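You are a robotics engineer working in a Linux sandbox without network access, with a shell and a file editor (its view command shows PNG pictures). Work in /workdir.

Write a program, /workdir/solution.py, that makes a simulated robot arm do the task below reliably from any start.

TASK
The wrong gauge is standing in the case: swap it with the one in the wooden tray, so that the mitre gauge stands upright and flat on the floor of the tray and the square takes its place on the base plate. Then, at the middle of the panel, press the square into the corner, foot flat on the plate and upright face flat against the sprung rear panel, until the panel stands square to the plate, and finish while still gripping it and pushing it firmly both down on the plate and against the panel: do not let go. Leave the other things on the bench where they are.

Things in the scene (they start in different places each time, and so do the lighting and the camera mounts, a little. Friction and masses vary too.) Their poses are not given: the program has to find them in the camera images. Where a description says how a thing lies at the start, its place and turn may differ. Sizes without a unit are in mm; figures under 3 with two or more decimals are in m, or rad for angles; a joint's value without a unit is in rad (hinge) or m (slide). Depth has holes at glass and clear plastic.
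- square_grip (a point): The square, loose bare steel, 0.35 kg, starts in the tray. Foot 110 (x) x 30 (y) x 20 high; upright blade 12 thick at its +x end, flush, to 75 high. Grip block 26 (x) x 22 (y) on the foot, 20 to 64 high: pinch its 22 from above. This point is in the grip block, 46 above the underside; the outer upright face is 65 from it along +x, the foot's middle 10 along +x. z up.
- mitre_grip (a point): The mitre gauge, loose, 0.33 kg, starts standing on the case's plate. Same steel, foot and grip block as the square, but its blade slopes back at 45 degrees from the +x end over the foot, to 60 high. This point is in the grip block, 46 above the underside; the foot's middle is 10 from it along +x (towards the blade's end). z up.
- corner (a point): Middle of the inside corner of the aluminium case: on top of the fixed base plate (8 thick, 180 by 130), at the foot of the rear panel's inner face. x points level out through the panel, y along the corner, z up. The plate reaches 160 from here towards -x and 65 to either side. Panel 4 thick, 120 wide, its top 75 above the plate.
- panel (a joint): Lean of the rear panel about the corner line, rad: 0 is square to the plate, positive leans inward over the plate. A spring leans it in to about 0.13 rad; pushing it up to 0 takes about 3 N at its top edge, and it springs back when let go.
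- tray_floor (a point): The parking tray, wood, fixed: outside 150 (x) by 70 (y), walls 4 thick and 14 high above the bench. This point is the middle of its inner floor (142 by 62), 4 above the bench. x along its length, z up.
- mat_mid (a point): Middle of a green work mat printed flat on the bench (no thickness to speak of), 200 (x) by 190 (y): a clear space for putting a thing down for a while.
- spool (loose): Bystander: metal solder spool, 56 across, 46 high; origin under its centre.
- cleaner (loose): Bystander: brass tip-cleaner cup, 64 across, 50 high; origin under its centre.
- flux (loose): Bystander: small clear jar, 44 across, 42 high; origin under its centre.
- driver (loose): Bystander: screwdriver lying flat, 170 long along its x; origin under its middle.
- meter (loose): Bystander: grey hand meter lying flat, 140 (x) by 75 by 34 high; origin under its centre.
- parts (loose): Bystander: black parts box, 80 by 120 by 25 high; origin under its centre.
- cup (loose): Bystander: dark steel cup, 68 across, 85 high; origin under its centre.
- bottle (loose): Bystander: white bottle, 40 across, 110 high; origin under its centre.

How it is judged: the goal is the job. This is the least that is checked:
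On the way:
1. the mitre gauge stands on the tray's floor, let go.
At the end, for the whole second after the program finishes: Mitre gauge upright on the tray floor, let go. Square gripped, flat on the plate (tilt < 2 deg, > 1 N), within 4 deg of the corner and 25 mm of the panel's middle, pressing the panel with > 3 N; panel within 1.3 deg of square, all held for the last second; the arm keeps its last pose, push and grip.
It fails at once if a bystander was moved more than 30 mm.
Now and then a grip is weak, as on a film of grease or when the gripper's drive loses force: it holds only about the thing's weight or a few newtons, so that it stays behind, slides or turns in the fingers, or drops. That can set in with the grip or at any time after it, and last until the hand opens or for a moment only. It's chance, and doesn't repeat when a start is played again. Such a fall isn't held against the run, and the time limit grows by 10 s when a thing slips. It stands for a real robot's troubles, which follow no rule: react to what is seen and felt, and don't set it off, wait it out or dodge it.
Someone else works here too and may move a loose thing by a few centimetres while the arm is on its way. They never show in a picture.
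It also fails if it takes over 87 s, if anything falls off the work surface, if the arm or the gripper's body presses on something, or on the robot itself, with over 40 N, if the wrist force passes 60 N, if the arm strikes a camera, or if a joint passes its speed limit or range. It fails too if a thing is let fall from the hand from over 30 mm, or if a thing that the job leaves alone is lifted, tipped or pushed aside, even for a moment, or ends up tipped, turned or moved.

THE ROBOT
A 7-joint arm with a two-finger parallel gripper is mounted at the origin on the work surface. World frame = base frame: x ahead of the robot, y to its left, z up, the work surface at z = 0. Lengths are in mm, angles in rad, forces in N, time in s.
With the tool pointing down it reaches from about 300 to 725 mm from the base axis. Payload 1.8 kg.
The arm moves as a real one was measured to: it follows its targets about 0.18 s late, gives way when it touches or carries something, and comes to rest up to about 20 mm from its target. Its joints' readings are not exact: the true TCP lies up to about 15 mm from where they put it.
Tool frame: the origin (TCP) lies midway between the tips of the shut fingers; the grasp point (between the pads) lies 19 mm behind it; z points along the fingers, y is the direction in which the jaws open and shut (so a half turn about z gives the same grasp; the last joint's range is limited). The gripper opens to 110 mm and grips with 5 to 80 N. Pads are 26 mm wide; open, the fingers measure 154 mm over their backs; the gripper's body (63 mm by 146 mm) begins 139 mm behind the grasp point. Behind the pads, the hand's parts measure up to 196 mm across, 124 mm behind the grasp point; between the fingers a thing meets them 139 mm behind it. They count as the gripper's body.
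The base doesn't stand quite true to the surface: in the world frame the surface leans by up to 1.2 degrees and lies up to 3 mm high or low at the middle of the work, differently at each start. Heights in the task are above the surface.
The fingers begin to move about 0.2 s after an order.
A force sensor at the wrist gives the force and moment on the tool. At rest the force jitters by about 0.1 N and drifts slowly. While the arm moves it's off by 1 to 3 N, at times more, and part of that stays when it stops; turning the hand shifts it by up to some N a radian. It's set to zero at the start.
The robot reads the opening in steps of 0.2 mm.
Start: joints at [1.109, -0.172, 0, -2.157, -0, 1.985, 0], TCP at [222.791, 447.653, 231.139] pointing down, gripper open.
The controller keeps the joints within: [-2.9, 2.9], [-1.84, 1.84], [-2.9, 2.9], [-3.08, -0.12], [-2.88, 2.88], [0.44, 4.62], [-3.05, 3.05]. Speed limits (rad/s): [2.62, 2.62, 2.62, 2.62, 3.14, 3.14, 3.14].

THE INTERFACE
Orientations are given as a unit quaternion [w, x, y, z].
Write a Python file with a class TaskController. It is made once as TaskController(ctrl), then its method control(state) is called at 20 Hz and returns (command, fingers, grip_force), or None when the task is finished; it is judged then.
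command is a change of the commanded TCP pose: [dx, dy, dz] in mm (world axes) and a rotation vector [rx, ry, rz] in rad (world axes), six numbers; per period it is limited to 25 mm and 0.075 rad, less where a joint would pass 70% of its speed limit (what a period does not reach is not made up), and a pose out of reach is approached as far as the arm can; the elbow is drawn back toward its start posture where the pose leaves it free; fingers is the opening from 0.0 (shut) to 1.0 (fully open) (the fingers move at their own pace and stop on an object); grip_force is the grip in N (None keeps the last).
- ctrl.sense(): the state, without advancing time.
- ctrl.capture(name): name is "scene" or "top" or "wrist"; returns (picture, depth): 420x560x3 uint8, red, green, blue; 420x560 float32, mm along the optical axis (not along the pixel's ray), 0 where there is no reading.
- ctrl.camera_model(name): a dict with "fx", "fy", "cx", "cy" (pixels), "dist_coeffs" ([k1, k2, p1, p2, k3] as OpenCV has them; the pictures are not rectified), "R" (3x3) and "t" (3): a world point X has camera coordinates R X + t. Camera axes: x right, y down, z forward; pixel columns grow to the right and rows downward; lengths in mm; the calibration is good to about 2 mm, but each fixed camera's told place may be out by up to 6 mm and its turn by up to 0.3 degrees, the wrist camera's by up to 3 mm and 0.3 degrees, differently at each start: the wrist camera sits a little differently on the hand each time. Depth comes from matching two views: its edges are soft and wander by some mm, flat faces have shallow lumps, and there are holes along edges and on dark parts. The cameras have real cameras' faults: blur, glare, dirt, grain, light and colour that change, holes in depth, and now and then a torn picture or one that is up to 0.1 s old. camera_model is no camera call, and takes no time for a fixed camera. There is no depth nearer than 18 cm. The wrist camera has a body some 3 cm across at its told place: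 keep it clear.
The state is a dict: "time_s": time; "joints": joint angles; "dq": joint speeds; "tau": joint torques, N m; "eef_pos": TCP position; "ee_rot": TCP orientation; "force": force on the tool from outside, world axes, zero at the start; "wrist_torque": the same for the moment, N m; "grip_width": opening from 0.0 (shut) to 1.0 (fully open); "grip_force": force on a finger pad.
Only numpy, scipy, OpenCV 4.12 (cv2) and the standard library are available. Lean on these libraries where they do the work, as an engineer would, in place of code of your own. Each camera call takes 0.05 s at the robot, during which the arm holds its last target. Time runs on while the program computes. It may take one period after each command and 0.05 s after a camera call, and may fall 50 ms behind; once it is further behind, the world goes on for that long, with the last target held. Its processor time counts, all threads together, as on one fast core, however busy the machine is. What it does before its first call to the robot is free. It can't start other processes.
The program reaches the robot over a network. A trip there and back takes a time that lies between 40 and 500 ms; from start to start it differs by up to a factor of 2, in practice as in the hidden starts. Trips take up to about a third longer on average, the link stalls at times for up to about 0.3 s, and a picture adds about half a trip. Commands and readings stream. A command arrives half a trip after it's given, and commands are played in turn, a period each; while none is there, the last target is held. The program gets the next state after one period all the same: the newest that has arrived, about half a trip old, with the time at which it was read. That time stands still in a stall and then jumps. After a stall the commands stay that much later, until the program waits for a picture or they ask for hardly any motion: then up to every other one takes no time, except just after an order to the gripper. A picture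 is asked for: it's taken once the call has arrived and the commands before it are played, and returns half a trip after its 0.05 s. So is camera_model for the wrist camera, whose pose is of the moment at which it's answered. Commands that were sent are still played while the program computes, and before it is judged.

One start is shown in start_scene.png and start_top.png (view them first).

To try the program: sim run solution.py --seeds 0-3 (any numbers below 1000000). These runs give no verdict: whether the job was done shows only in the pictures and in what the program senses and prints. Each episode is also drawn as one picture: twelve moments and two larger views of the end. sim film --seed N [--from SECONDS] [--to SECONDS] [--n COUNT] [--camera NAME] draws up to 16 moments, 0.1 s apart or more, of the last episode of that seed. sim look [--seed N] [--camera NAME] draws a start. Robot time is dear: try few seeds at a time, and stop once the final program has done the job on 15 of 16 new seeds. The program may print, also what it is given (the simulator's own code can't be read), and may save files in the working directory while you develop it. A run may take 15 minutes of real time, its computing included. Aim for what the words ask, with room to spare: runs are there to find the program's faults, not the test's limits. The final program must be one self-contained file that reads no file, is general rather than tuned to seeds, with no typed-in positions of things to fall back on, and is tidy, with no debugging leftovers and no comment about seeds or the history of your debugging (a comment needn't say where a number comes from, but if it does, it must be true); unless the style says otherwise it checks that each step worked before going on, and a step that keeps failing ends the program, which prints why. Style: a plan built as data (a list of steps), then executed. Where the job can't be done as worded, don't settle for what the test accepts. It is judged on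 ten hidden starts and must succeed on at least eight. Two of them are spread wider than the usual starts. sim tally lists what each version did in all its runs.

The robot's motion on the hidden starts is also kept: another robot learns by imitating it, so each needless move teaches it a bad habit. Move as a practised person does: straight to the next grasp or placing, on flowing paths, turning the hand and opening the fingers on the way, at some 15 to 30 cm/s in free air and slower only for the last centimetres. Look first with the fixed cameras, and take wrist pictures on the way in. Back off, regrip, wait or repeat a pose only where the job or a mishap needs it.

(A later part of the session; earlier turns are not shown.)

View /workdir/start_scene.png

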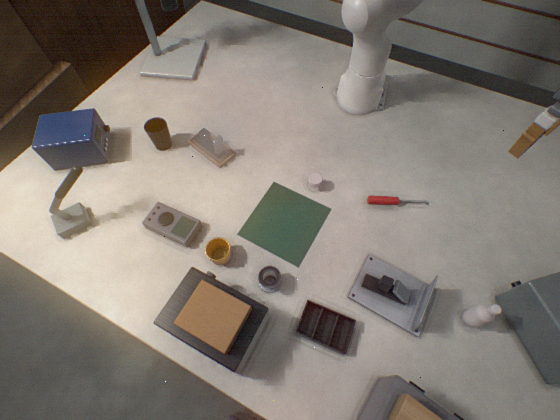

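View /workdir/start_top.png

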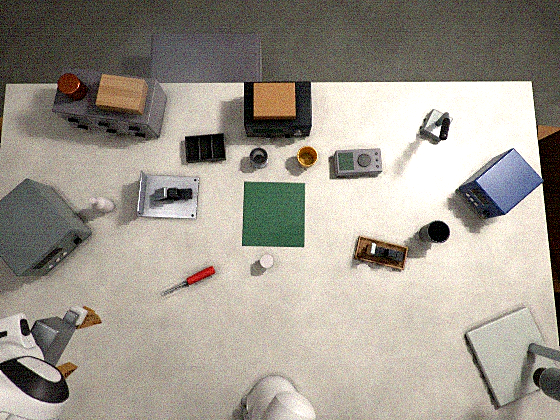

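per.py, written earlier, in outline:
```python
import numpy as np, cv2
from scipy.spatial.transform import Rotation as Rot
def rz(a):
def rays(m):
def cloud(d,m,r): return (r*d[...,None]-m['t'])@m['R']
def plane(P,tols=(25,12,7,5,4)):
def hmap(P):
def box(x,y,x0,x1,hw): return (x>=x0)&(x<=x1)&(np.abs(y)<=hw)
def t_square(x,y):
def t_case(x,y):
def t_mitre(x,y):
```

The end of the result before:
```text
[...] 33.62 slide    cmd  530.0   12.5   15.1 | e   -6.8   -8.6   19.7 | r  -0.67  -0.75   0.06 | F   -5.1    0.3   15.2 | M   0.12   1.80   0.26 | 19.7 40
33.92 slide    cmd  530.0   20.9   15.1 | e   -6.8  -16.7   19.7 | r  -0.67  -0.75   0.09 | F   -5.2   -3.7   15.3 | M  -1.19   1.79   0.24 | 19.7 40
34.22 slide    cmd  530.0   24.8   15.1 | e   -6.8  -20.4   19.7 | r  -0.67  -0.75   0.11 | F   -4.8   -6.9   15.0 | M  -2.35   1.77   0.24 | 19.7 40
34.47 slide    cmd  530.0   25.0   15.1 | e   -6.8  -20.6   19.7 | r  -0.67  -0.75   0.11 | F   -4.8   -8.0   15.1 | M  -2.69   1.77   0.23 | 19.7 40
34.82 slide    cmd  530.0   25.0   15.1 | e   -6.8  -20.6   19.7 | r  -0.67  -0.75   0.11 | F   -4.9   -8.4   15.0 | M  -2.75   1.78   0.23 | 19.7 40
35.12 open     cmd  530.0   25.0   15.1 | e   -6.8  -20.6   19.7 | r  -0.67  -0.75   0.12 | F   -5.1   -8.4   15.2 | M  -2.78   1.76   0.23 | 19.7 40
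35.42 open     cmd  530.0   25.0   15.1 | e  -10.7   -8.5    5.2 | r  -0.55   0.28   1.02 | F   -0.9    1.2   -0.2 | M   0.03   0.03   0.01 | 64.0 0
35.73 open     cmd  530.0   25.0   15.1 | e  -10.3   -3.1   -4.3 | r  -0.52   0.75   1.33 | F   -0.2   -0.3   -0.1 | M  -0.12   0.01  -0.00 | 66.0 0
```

```bash
cd /workdir; cat > v5.py <<'E'
import pickle,numpy as np,cv2
from per import *
out=[]
for i in (1,2):
    log,pics,info=pickle.load(open(f'data/d{i}.pkl','rb'));row=[]
    for k,o in ((2,info[1]),(4,info[2]),(5,info[2])):
        tag,im,d,m,a,b,c=pics[k]
        W=cloud(d,m,rays(m))[d>0];pl=plane(W[::9]);W[:,2]-=W[:,:2]@pl[:2]+pl[2]
        L=(W-[o[0],o[1],0])@rz(o[2]);hi=L[(np.abs(L[:,0])<30)&(np.abs(L[:,1])<40)&(L[:,2]>60)&(L[:,2]<76)];y0=np.median(hi[:,1])
        L=L[(np.abs(L[:,1]-y0)<5)]
        I=np.full((450,740,3),255,np.uint8)
        for g in range(-60,130,10):cv2.line(I,(int((g+60)*4),0),(int((g+60)*4),450),(200,200,200) if g else (0,0,255))
        for g in range(0,100,10):cv2.line(I,(0,420-g*4),(740,420-g*4),(200,200,200))
        for p in L: cv2.circle(I,(int((p[0]+60)*4),int(420-p[2]*4)),1,(0,0,0),-1)
        row.append(I)
    out.append(np.hstack(row))
    if i==2: cv2.imwrite('b.png',cv2.resize((255*(pics[2][1][40:320,140:420,::-1]/255.)**.5).astype(np.uint8),None,fx=3,fy=3,interpolation=2))
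cv2.imwrite('a.png',np.vstack(out))
E
python3 v5.py; sim film --seed 2 --from 4 --to 6 --n 2
```

View /workdir/a.png

View /workdir/pics/film_24_2.png

```text
picture: /workdir/pics/part_0_2.png
```

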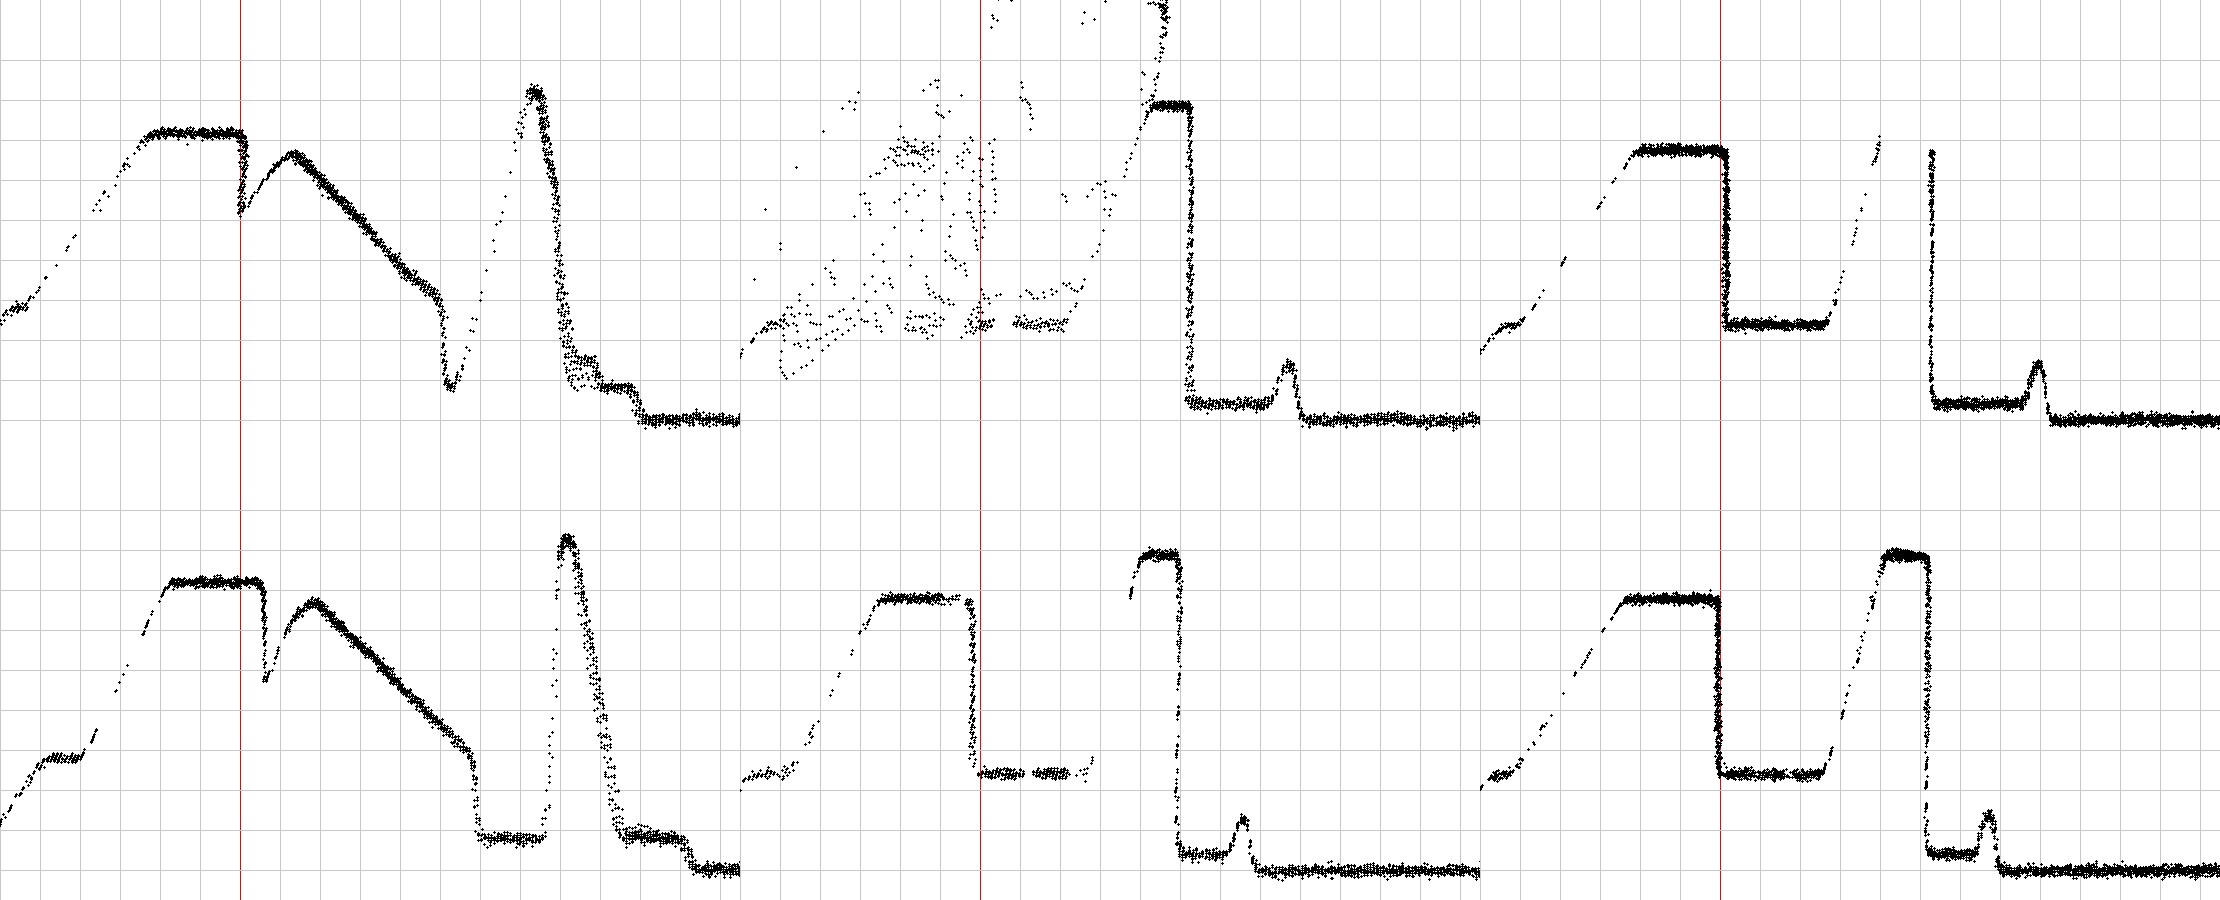

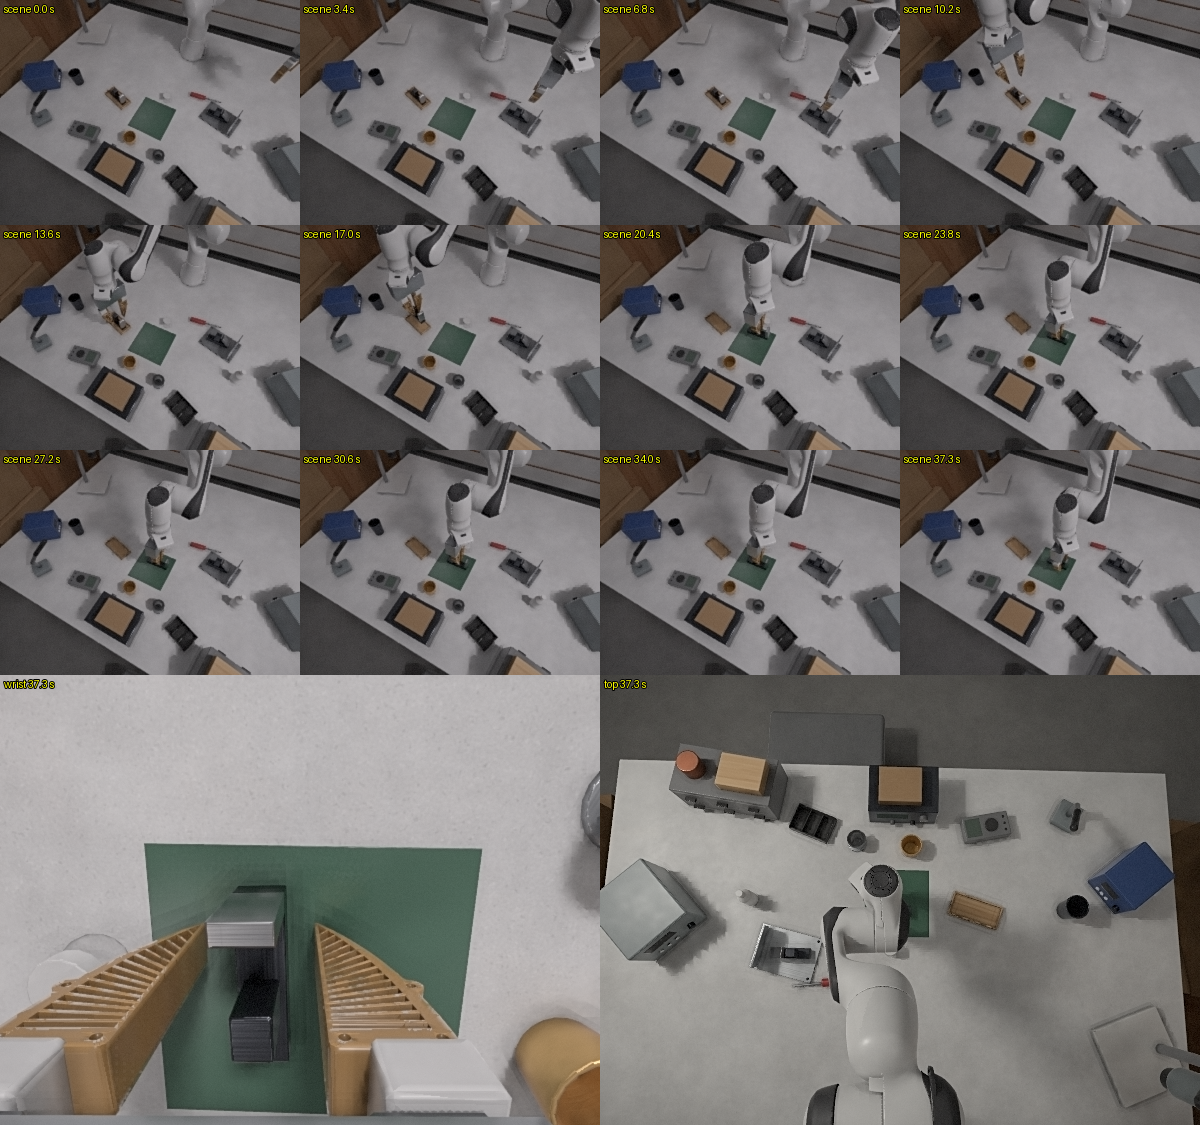

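```bash
cd /workdir; cat > part1.py <<'E'
"""Swap the mitre gauge in the case for the square in the tray, then press the square into the corner.

The job is the list PLAN at the end of this file. Things are found by matching box models to depth
pictures: first in the two fixed cameras, then in the wrist camera on the way in to each grasp and
placing. Poses are 4x4 matrices, lengths mm, angles rad, forces N.
"""
from collections import deque, namedtuple

import cv2
import numpy as np
from scipy.ndimage import gaussian_filter1d
from scipy.spatial import ConvexHull
from scipy.spatial.transform import Rotation

cv2.setNumThreads(1)


class StepFailed(Exception):
    """A step's check did not pass; the message says why."""


# ---------------------------------------------------------------- geometry

def frame(pos=(0, 0, 0), rotvec=(0, 0, 0)):
    pose = np.eye(4)
    pose[:3, :3] = cv2.Rodrigues(np.array(rotvec, float))[0]
    pose[:3, 3] = pos
    return pose


def flat_frame(x, y, yaw, z=0.0):
    return frame((x, y, z), (0, 0, yaw))


def apply(pose, points):
    return np.asarray(points) @ pose[:3, :3].T + pose[:3, 3]


def inv(pose):
    return np.linalg.inv(pose)


def yaw_of(pose):
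    return np.arctan2(pose[1, 0], pose[0, 0])


def tilt_of(pose):
    return np.arccos(np.clip(pose[2, 2], -1, 1))


def wrap(angle):
    return (angle + np.pi) % (2 * np.pi) - np.pi


def laid_on(bench, pose, height=None):
    """The pose made level with the bench, at its own or at the given height above it."""
    local = inv(bench) @ pose
    return bench @ flat_frame(*local[:2, 3], yaw_of(local), local[2, 3] if height is None else height)


# ---------------------------------------------------------------- the things, as sets of boxes

Box = namedtuple("Box", "pose half")
SIGNS = np.array([[x, y, z] for x in (-1, 1) for y in (-1, 1) for z in (-1, 1)])


def box(x, y, z, base=np.eye(4)):
    low, high = np.array([x, y, z], float).T
    return Box(base @ frame((low + high) / 2), (high - low) / 2)


def corners(boxes):
    return np.vstack([apply(b.pose, SIGNS * b.half) for b in boxes])


def cast(boxes, pose, origins, directions):
    """Distance along each ray (3xN, in units of its direction) to the boxes; inf for a miss."""
    nearest = np.full(directions.shape[1], np.inf, np.float32)
    for b in boxes:
        local = inv(pose @ b.pose).astype(np.float32)
        start = local[:3, :3] @ origins + local[:3, 3:]
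        per_mm = 1 / (local[:3, :3] @ directions + np.float32(1e-7))
        middle, spread = -start * per_mm, np.abs(per_mm) * b.half.astype(np.float32)[:, None]
        enter, leave = (middle - spread).max(0), (middle + spread).min(0)
        np.minimum(nearest, np.where(enter < leave, enter, np.float32(np.inf)), out=nearest)
    return nearest


def top_heights(boxes, pose, x, y):
    """Height of the boxes' upper surface over the places x, y; -inf beside them."""
    origins = np.array([x.ravel(), y.ravel(), np.full(x.size, 200)], np.float32)
    down = np.tile(np.float32([[0], [0], [-1]]), x.size)
    return (200 - cast(boxes, pose, origins, down)).reshape(x.shape)


# A gauge's origin is on its underside, below the grip block; the tray's and the case's are on the
# bench, below the middle of the tray's floor and below the corner.
TRAY_FLOOR, PLATE_TOP, PANEL_LEAN = 4.0, 8.0, 0.13
FACE_X, FOOT_MID_X, BLOCK_WIDTH = 65.0, 10.0, 22.0
FOOT = box((-45, 65), (-15, 15), (0, 20))
BLOCK = box((-13, 13), (-11, 11), (20, 64))
PLATE = box((-160, 20), (-65, 65), (0, PLATE_TOP))
PANEL = box((0, 4), (-60, 60), (0, 75))
HINGE = frame((0, 0, PLATE_TOP))
SHAPES = {
    "square": [FOOT, BLOCK, box((53, 65), (-15, 15), (20, 75))],
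    "mitre": [FOOT, BLOCK, box((-12, 0), (-15, 15), (0, 56.6), frame((65, 0, 20), (0, -np.pi / 4, 0)))],
    "tray": [box((-75, 75), (-35, 35), (0, TRAY_FLOOR)),
             box((-75, 75), (-35, -31), (0, 14)), box((-75, 75), (31, 35), (0, 14)),
             box((-75, -71), (-35, 35), (0, 14)), box((71, 75), (-35, 35), (0, 14))],
    "case": [PLATE, Box(HINGE @ frame(rotvec=(0, -PANEL_LEAN, 0)) @ PANEL.pose, PANEL.half)],
}
# Heights above the bench at which each thing has a telling outline.
OUTLINE_LEVELS = {"square": (16, 42), "mitre": (16, 30, 48), "tray": (8,), "case": (4, 35)}


# ---------------------------------------------------------------- seeing

CELL = 4.0
GRID_X, GRID_Y = np.mgrid[160:840:CELL, -680:680:CELL]
SEARCH_YAWS = np.radians(np.arange(0, 360, 10))
MOVE_XY_YAW, MOVE_ALL, MOVE_IN_JAWS = [0, 1, 5], [0, 1, 2, 3, 4, 5], [0, 1, 2, 4]


def blur(image, sigma):
    return cv2.GaussianBlur(image.astype(np.float32), (0, 0), sigma)


def grow(mask, cells):
    return cv2.dilate(mask.astype(np.uint8), np.ones((2 * cells + 1,) * 2, np.uint8)) > 0


class Camera:
    def __init__(self, model):
        self.matrix = np.array([[model["fx"], 0, model["cx"]], [0, model["fy"], model["cy"]], [0, 0, 1]])
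        self.distortion = np.asarray(model["dist_coeffs"], float)
        pixels = np.dstack(np.meshgrid(np.arange(560.0), np.arange(420.0))).astype(np.float32)
        xy = cv2.undistortPoints(pixels.reshape(-1, 1, 2), self.matrix, self.distortion)
        self.rays = np.dstack([xy.reshape(420, 560, 2), np.ones((420, 560), np.float32)])
        to_camera = np.eye(4)
        to_camera[:3, :3], to_camera[:3, 3] = model["R"], model["t"]
        self.pose = inv(to_camera)

    def project(self, points):
        """Pixels of points given in camera coordinates."""
        pixels, _ = cv2.projectPoints(points, np.zeros(3), np.zeros(3), self.matrix, self.distortion)
        return np.clip(pixels.reshape(-1, 2), -2000, 2000)


class View:
    """One depth picture, the bench plane seen in it and a map of heights above that plane."""

    def __init__(self, camera, pose, picture, depth, stride=1):
        self.camera, self.pose, self.picture, self.depth = camera, pose, picture, depth
        sampled = depth[::stride, ::stride]
        points = apply(pose, camera.rays[::stride, ::stride][sampled > 0] * sampled[sampled > 0, None])
        points = points[(points[:, 0] > GRID_X.min()) & (points[:, 0] < GRID_X.max())
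                        & (np.abs(points[:, 1]) < GRID_Y.max())]
        self.bench = self._fit_bench(points[::5])
        local = apply(inv(self.bench), points)
        cells = np.rint((local[:, :2] - (GRID_X.min(), GRID_Y.min())) / CELL).astype(int)
        cells = np.clip(cells, 0, np.array(GRID_X.shape) - 1)
        self.heights = np.full(GRID_X.shape, -np.inf)
        np.maximum.at(self.heights, tuple(cells.T), local[:, 2])
        self.heights[self.heights < -20] = np.nan

    @staticmethod
    def _fit_bench(points):
        points = points[np.abs(points[:, 2]) < 45]
        if len(points) < 500:
            raise StepFailed("the bench is not visible in the picture")
        design = np.c_[points[:, :2], np.ones(len(points))]
        plane = np.array([0, 0, np.percentile(points[:, 2], 40)])
        for tolerance in (15, 8, 5, 4, 3, 3):
            near = np.abs(points[:, 2] - design @ plane) < tolerance
            plane = np.linalg.lstsq(design[near], points[near, 2], rcond=None)[0]
        return frame((0, 0, plane[2]), (plane[1], -plane[0], 0))

    def fit(self, boxes, pose, free, others=(), softness=(4, 3, 2, 1.5, 1.5, 1.5), stride=1):
        """Refine a pose until the boxes' rendered depth matches the picture.

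        free lists the motions allowed (x, y, z, then turns, in the thing's axes); others are
        (boxes, pose) of things close by. Returns the pose, and the share of the thing's visible
        pixels that agree with it.
        """
        to_camera = inv(self.pose)
        pose = to_camera @ pose
        pixels = self.camera.project(apply(pose, corners(boxes)))
        low = np.clip(pixels.min(0) - 16, 0, (560, 420)).astype(int)
        high = np.clip(pixels.max(0) + 16, 0, (560, 420)).astype(int)
        window = np.s_[low[1]:high[1]:stride, low[0]:high[0]:stride]
        seen, rays = self.depth[window], self.camera.rays[window]
        valid = seen > 0
        if valid.sum() < 100 or min(seen.shape) < 8:
            return self.pose @ pose, 0.0
        directions, eye = np.ascontiguousarray(rays.reshape(-1, 3).T), np.zeros((3, 1), np.float32)
        bench = to_camera @ self.bench
        behind = (bench[:3, 2] @ bench[:3, 3] / (bench[:3, 2] @ directions)).astype(np.float32)
        for other_boxes, other_pose in others:
            behind = np.minimum(behind, cast(other_boxes, to_camera @ other_pose, eye, directions))
        behind = behind.reshape(seen.shape)
        focal = self.camera.matrix[0, 0] / stride
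        agreement = 0.0
        for sigma in np.array(softness) / stride:
            own = cast(boxes, pose, eye, directions).reshape(seen.shape)
            covered = own < behind
            use = valid & grow(covered, int(2 * sigma + 1))
            if (use & covered).sum() < 40:
                return self.pose @ pose, 0.0
            rendered = np.minimum(own, behind)
            model = blur(rendered, sigma)
            error = blur(np.where(valid, seen - blur(rendered, 1.3 / stride), 0), sigma)[use] \
                / blur(valid, sigma)[use]
            slope_v, slope_u = (g[use] for g in np.gradient(model))
            ray, depth = rays[use], model[use]
            # How a pixel's depth changes with the motion of the surface point that it shows.
            gain = np.c_[-slope_u, -slope_v, slope_u * ray[:, 0] + slope_v * ray[:, 1]] * (focal / depth)[:, None]
            gain[:, 2] += blur(covered, sigma)[use]
            gain = gain @ pose[:3, :3]
            jacobian = np.c_[gain, np.cross(apply(inv(pose), ray * depth[:, None]), gain)][:, free]
            scale = sigma * (stride + np.hypot(slope_u, slope_v))
            weighted = jacobian / (scale ** 2 + error ** 2)[:, None]
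            damping = np.diag(np.array([1, 1, 1, 2500, 2500, 2500])[free])
            step = np.zeros(6)
            step[free] = np.linalg.solve(weighted.T @ jacobian + damping, weighted.T @ error)
            pose = pose @ frame(step[:3], step[3:])
            agreement = np.mean((np.abs(error) < 1.5 * scale)[covered[use]])
        return self.pose @ pose, agreement


class Finder:
    """Searches height maps for the outlines of a thing, over place and turn."""

    def __init__(self, boxes, levels):
        reach = CELL * np.ceil((np.linalg.norm(corners(boxes)[:, :2], axis=1).max() + 20) / CELL)
        x, y = np.mgrid[-reach:reach + 1:CELL, -reach:reach + 1:CELL]
        self.levels, self.reach, self.kernels = levels, reach, []
        for yaw in SEARCH_YAWS:
            heights = top_heights(boxes, flat_frame(0, 0, yaw), x, y)
            insides = [heights > level for level in levels]
            rings = [grow(inside, 5) & ~grow(inside, 1) for inside in insides]
            self.kernels.append([(inside / inside.sum() - ring / ring.sum()).astype(np.float32)
                                 for inside, ring in zip(insides, rings)])

    def search(self, views, allowed, count=1):
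        """The best (score, pose) pairs whose origin lies in the allowed cells; 1 is a perfect score."""
        window = np.ix_(*(grow(allowed, int(self.reach / CELL)).any(axis) for axis in (1, 0)))
        above = [np.mean([np.nan_to_num(np.clip((view.heights[window] - level) / max(3, level / 4), -1, 1))
                          for view in views], axis=0).astype(np.float32) for level in self.levels]
        scores = np.array([sum(cv2.filter2D(image, -1, kernel, borderType=cv2.BORDER_CONSTANT)
                               for image, kernel in zip(above, kernels)) for kernels in self.kernels])
        scores = np.where(allowed[window], scores / (2 * len(self.levels)), -1)
        found = []
        for _ in range(count):
            turn, row, column = np.unravel_index(scores.argmax(), scores.shape)
            pose = flat_frame(GRID_X[window][row, column], GRID_Y[window][row, column], SEARCH_YAWS[turn])
            found.append((scores.max(), views[0].bench @ pose))
            scores[np.abs(wrap(SEARCH_YAWS - SEARCH_YAWS[turn])) < np.pi / 4] = -1
        return found


def cells_in(pose, x_range, half_width):
    """The map cells inside a rectangle given in the pose's axes."""
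    dx, dy = GRID_X - pose[0, 3], GRID_Y - pose[1, 3]
    along, across = dx * pose[0, 0] + dy * pose[1, 0], dx * pose[0, 1] + dy * pose[1, 1]
    return (along > x_range[0]) & (along < x_range[1]) & (np.abs(across) < half_width)


def hide_hand(depth, camera, mount, opening):
    """The wrist camera's depth with the fingers, the gripper's body and their soft edges blanked."""
    hand = np.zeros(depth.shape, np.uint8)
    for side in (-1, 1):
        outline = [(x, side * (opening / 2 + y), z) for z, half, thick in ((1, 13, 4), (-120, 20, 60))
                   for x in (-half, half) for y in (0, thick)]
        pixels = camera.project(apply(inv(mount), outline))
        cv2.fillConvexPoly(hand, cv2.convexHull(pixels.astype(np.int32)), 1)
    hand[380:] = 1
    return np.where(grow(hand, 5), 0, depth)
E
cat > t1.py <<'E'
from part1 import *
import pickle,time
np.set_printoptions(precision=1,suppress=True,linewidth=200)
F={k:Finder(SHAPES[k],OUTLINE_LEVELS[k]) for k in SHAPES}
def s(p): return f'{p[0,3]:.1f},{p[1,3]:.1f},{p[2,3]:.1f} {np.degrees(yaw_of(p)):.1f}'
work=(np.hypot(GRID_X,GRID_Y)>280)&(np.hypot(GRID_X,GRID_Y)<780)
for i in range(20):
    D=pickle.load(open(f'data/s{i}.pkl','rb'));t=time.time();V=[]
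    for n in ('top','scene'):
        c=Camera(D[n+'_m']);V.append(View(c,c.pose,*D[n][0]))
    t1=time.time()
    r=F['case'].search(V,work,2);case=r[0][1]
    r2=F['case'].search(V,work&~cells_in(case,(-100,100),100))
    m=F['mitre'].search(V,cells_in(case,(-180,-40),80),2)
    q=F['square'].search(V,work&~cells_in(case,(-190,50),90),2)
    q2=F['square'].search(V,work&~cells_in(case,(-190,50),90)&~cells_in(q[0][1],(-100,100),100))
    print(i,*[f'{s(a[0][1])} {a[0][0]:.2f} {a[1][0]:.2f} |' for a in (r,m,q)],f'far {r2[0][0]:.2f} {q2[0][0]:.2f}  {t1-t:.2f} {time.time()-t1:.2f}')
def hand(st):
    q=st['ee_rot'];return frame(st['eef_pos'],Rotation.from_quat(np.r_[q[1:],q[0]]).as_rotvec())
T=[]
for i in (1,2):
    log,pics,info=pickle.load(open(f'data/d{i}.pkl','rb'))
    cam=Camera(pics[0][3]);mount=inv(hand(pics[0][6]))@cam.pose
    for tag,im,d,m,a,b,c in pics[1:]:
        t=time.time();H=hand(b);d2=hide_hand(d,cam,mount,max(22,b['grip_width']*110));v=View(cam,H@mount,im,d2,2);t1=time.time()
        if tag in('square105','closed'): 
            o=im[...,::-1].copy();o[(d2==0)]//=3;o[(d2==0)&(d>0)]=(0,0,255);T.append(o)
        nm,fx,g=('mitre','case',info[1]) if 'mitre' in tag else ('square','tray',info[2])
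        if tag in('closed','lifted','mat','set'):
            p,a=v.fit(SHAPES[nm],H@frame((0,0,35),(np.pi,0,0)),MOVE_IN_JAWS);L=inv(H@frame(rotvec=(np.pi,0,0)))@p
            print(tag,s(L),np.degrees(Rotation.from_matrix(L[:3,:3]).as_rotvec()),round(a,2),'h',(inv(v.bench)@p)[2,3].round(1),np.degrees(tilt_of(inv(v.bench)@p)).round(1),f'{time.time()-t1:.3f}');continue
        near=cells_in(flat_frame(*g),(-70,70),70)
        r=F[nm].search([v],near,2);t2=time.time()
        f=F[fx].search([v],cells_in(flat_frame(*(info[0] if fx=='case' else g)),(-50,50),50))
        fp,fa=v.fit(SHAPES[fx],f[0][1],MOVE_XY_YAW,[(SHAPES[nm],r[0][1]@frame((0,0,6)))],stride=2);t3=time.time()
        o=[v.fit(SHAPES[nm],p@frame((0,0,4)),MOVE_ALL,[(SHAPES[fx],fp)]) for _,p in r]
        print(tag,[round(float(x[0]),2) for x in r],s(r[0][1]),'->',s(inv(v.bench)@o[0][0]),np.degrees(tilt_of(inv(v.bench)@o[0][0])).round(1),[round(float(x[1]),2) for x in o],'|',fx,f'{f[0][0]:.2f}',s(fp),round(fa,2),f'{t1-t:.3f} {t2-t1:.3f} {t3-t2:.3f} {time.time()-t3:.3f}')
cv2.imwrite('a.png',np.hstack(T))
E
OMP_NUM_THREADS=1 OPENBLAS_NUM_THREADS=1 python3 t1.py
```

View /workdir/a.png

```text
0 576.0,248.0,9.5 70.0 0.62 0.44 | 540.0,140.0,8.2 80.0 0.72 0.64 | 484.0,-124.0,5.0 100.0 0.67 0.46 | far 0.44 0.46  0.08 0.84
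1 583.9,-244.0,-9.6 100.0 0.64 0.36 | 611.9,-336.0,-10.4 100.0 0.60 0.56 | 555.9,340.0,-7.1 80.0 0.65 0.55 | far 0.36 0.40  0.07 0.83
2 408.0,383.9,8.8 80.0 0.63 0.39 | 396.0,288.0,7.3 90.0 0.70 0.60 | 524.0,-244.0,0.5 70.0 0.67 0.49 | far 0.39 0.45  0.07 0.84
3 599.9,-268.0,-5.4 90.0 0.60 0.41 | 591.9,-372.0,-5.8 90.0 0.57 0.53 | 411.9,332.0,-8.0 70.0 0.74 0.55 | far 0.41 0.46  0.07 0.83
4 531.9,384.0,-4.7 80.0 0.63 0.43 | 491.9,300.0,-3.8 90.0 0.73 0.64 | 504.0,-176.0,-2.1 80.0 0.75 0.52 | far 0.43 0.49  0.07 0.84
5 440.0,-168.0,-6.8 80.0 0.69 0.40 | 408.0,-252.0,-8.3 80.0 0.58 0.57 | 596.0,300.0,1.6 70.0 0.81 0.56 | far 0.38 0.45  0.07 0.84
6 563.9,340.0,1.4 90.0 0.59 0.42 | 548.0,256.0,1.7 70.0 0.74 0.65 | 504.0,-272.0,2.6 80.0 0.71 0.54 | far 0.42 0.44  0.07 0.83
7 564.0,-256.0,-3.4 80.0 0.65 0.42 | 552.0,-352.0,-5.0 90.0 0.60 0.53 | 479.9,243.9,3.4 100.0 0.77 0.53 | far 0.42 0.47  0.07 0.84
8 508.0,236.0,0.4 100.0 0.66 0.39 | 516.0,124.0,0.5 100.0 0.73 0.66 | 520.0,-324.0,0.9 80.0 0.66 0.48 | far 0.39 0.46  0.07 0.86
9 564.0,-144.0,-1.6 100.0 0.66 0.38 | 564.0,-236.0,-0.8 90.0 0.57 0.55 | 519.9,284.0,-4.5 100.0 0.71 0.52 | far 0.37 0.41  0.07 0.86
10 660.0,256.0,3.7 80.0 0.71 0.40 | 627.9,168.0,3.2 70.0 0.80 0.69 | 539.9,-347.9,-1.3 110.0 0.69 0.52 | far 0.40 0.44  0.07 0.86
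11 508.0,216.0,-5.4 70.0 0.60 0.43 | 488.0,108.0,-4.7 80.0 0.77 0.68 | 424.0,-340.0,-1.7 80.0 0.61 0.46 | far 0.43 0.45  0.07 0.87
12 515.9,-160.0,-3.1 80.0 0.71 0.43 | 499.9,-268.0,-2.7 80.0 0.67 0.63 | 500.0,224.0,-5.8 70.0 0.77 0.55 | far 0.41 0.47  0.08 0.85
13 532.0,-240.0,4.0 80.0 0.69 0.44 | 504.0,-336.0,3.7 90.0 0.60 0.53 | 480.0,224.0,7.1 70.0 0.74 0.55 | far 0.44 0.47  0.07 0.84
14 464.0,-216.0,1.1 100.0 0.68 0.41 | 484.0,-308.0,2.1 90.0 0.64 0.59 | 532.0,328.0,-2.9 100.0 0.77 0.57 | far 0.41 0.46  0.07 0.82
15 492.0,272.0,4.4 70.0 0.65 0.42 | 484.0,184.0,2.9 70.0 0.72 0.66 | 428.0,-228.0,-4.3 90.0 0.71 0.52 | far 0.42 0.44  0.08 0.84
16 540.0,-160.0,1.4 90.0 0.53 0.39 | 520.0,-252.0,2.5 90.0 0.60 0.54 | 440.0,164.0,-2.1 100.0 0.70 0.53 | far 0.39 0.44  0.07 0.83
17 528.0,331.9,1.0 90.0 0.57 0.41 | 508.0,244.0,-0.5 80.0 0.71 0.61 | 492.0,-240.0,-9.1 90.0 0.66 0.49 | far 0.41 0.44  0.07 0.81
18 595.9,-128.0,-3.4 70.0 0.68 0.38 | 551.9,-208.0,-4.6 80.0 0.66 0.60 | 555.9,248.0,-1.9 100.0 0.79 0.57 | far 0.38 0.46  0.07 0.83
19 416.0,-156.0,-11.3 80.0 0.64 0.42 | 384.0,-244.0,-12.7 70.0 0.60 0.54 | 563.9,183.9,-5.5 90.0 0.68 0.48 | far 0.40 0.45  0.07 0.82
mitre170 [0.77, 0.63] 604.0,-352.0,7.9 90.0 -> 606.3,-353.3,7.2 95.4 0.8 [1.0, 0.38] | case 0.76 576.2,-267.5,5.7 106.2 0.96 0.006 0.072 0.110 0.012
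mitre105 [0.66, 0.59] 604.0,-352.0,8.1 90.0 -> 608.2,-350.9,7.4 95.0 0.7 [1.0, 0.4] | case 0.72 579.0,-264.7,5.7 106.1 0.94 0.006 0.074 0.109 0.013
square170 [0.51, 0.4] 572.0,324.0,7.8 80.0 -> 573.2,323.2,3.7 84.9 0.2 [0.99, 0.41] | tray 0.46 579.8,339.8,7.6 90.2 0.92 0.006 0.049 0.032 0.012
square105 [0.47, 0.38] 568.0,328.0,7.3 80.0 -> 570.9,326.1,2.9 85.8 1.2 [1.0, 0.61] | tray 0.48 577.1,341.5,7.2 89.1 0.92 0.006 0.053 0.031 0.014
at [0.67, 0.5] 568.0,328.0,6.1 90.0 -> 570.1,326.9,3.4 85.3 0.8 [0.98, 0.31] | tray 0.49 574.3,344.3,5.9 87.8 0.95 0.006 0.050 0.033 0.022
closed -7.7,1.1,-23.0 -0.0 [0.  7.4 0. ] 0.24 h 4.8 7.2 0.012
lifted -5.3,2.2,-22.9 0.0 [ 0.   4.7 -0. ] 0.38 h 68.4 4.3 0.008
mat -6.9,2.3,-22.5 -0.0 [-0.   6.3 -0. ] 0.35 h 66.9 6.1 0.008
set -12.2,2.0,-21.5 0.0 [ 0.  12.2  0. ] 0.19 h 2.1 11.8 0.008
mitre170 [0.84, 0.72] 407.8,276.0,6.4 90.0 -> 407.7,275.5,7.7 89.5 0.5 [1.0, 0.44] | case 0.83 424.8,368.0,7.3 75.7 0.97 0.006 0.074 0.109 0.011
mitre105 [0.82, 0.7] 403.8,280.0,6.2 90.0 -> 405.0,277.7,7.7 89.7 0.2 [0.99, 0.34] | case 0.83 424.7,369.8,7.4 76.7 0.94 0.006 0.072 0.109 0.015
square170 [0.88, 0.63] 524.0,-264.0,0.3 70.0 -> 524.8,-263.5,3.8 71.6 0.1 [1.0, 0.46] | tray 0.60 528.2,-255.6,0.2 72.7 0.99 0.006 0.055 0.032 0.012
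square105 [0.83, 0.59] 524.0,-260.0,0.1 70.0 -> 525.0,-260.9,3.6 71.9 0.5 [1.0, 0.29] | tray 0.53 529.4,-255.3,0.1 73.8 0.97 0.007 0.058 0.033 0.015
at [0.81, 0.59] 524.0,-260.0,0.1 70.0 -> 525.8,-258.9,3.7 72.3 0.1 [0.99, 0.22] | tray 0.55 529.5,-251.1,0.0 73.3 0.95 0.007 0.054 0.034 0.023
closed -6.3,0.5,-31.9 -0.0 [0.  2.8 0. ] 0.3 h 4.7 2.6 0.013
lifted -7.1,0.3,-31.5 -0.0 [-0.   3.1 -0. ] 0.3 h 69.4 2.1 0.009
mat -8.4,0.8,-31.2 -0.0 [-0.   4.2  0. ] 0.3 h 64.6 3.7 0.009
set -9.8,0.4,-30.0 0.0 [-0.   7.4 -0. ] 0.25 h 2.3 6.7 0.009
```

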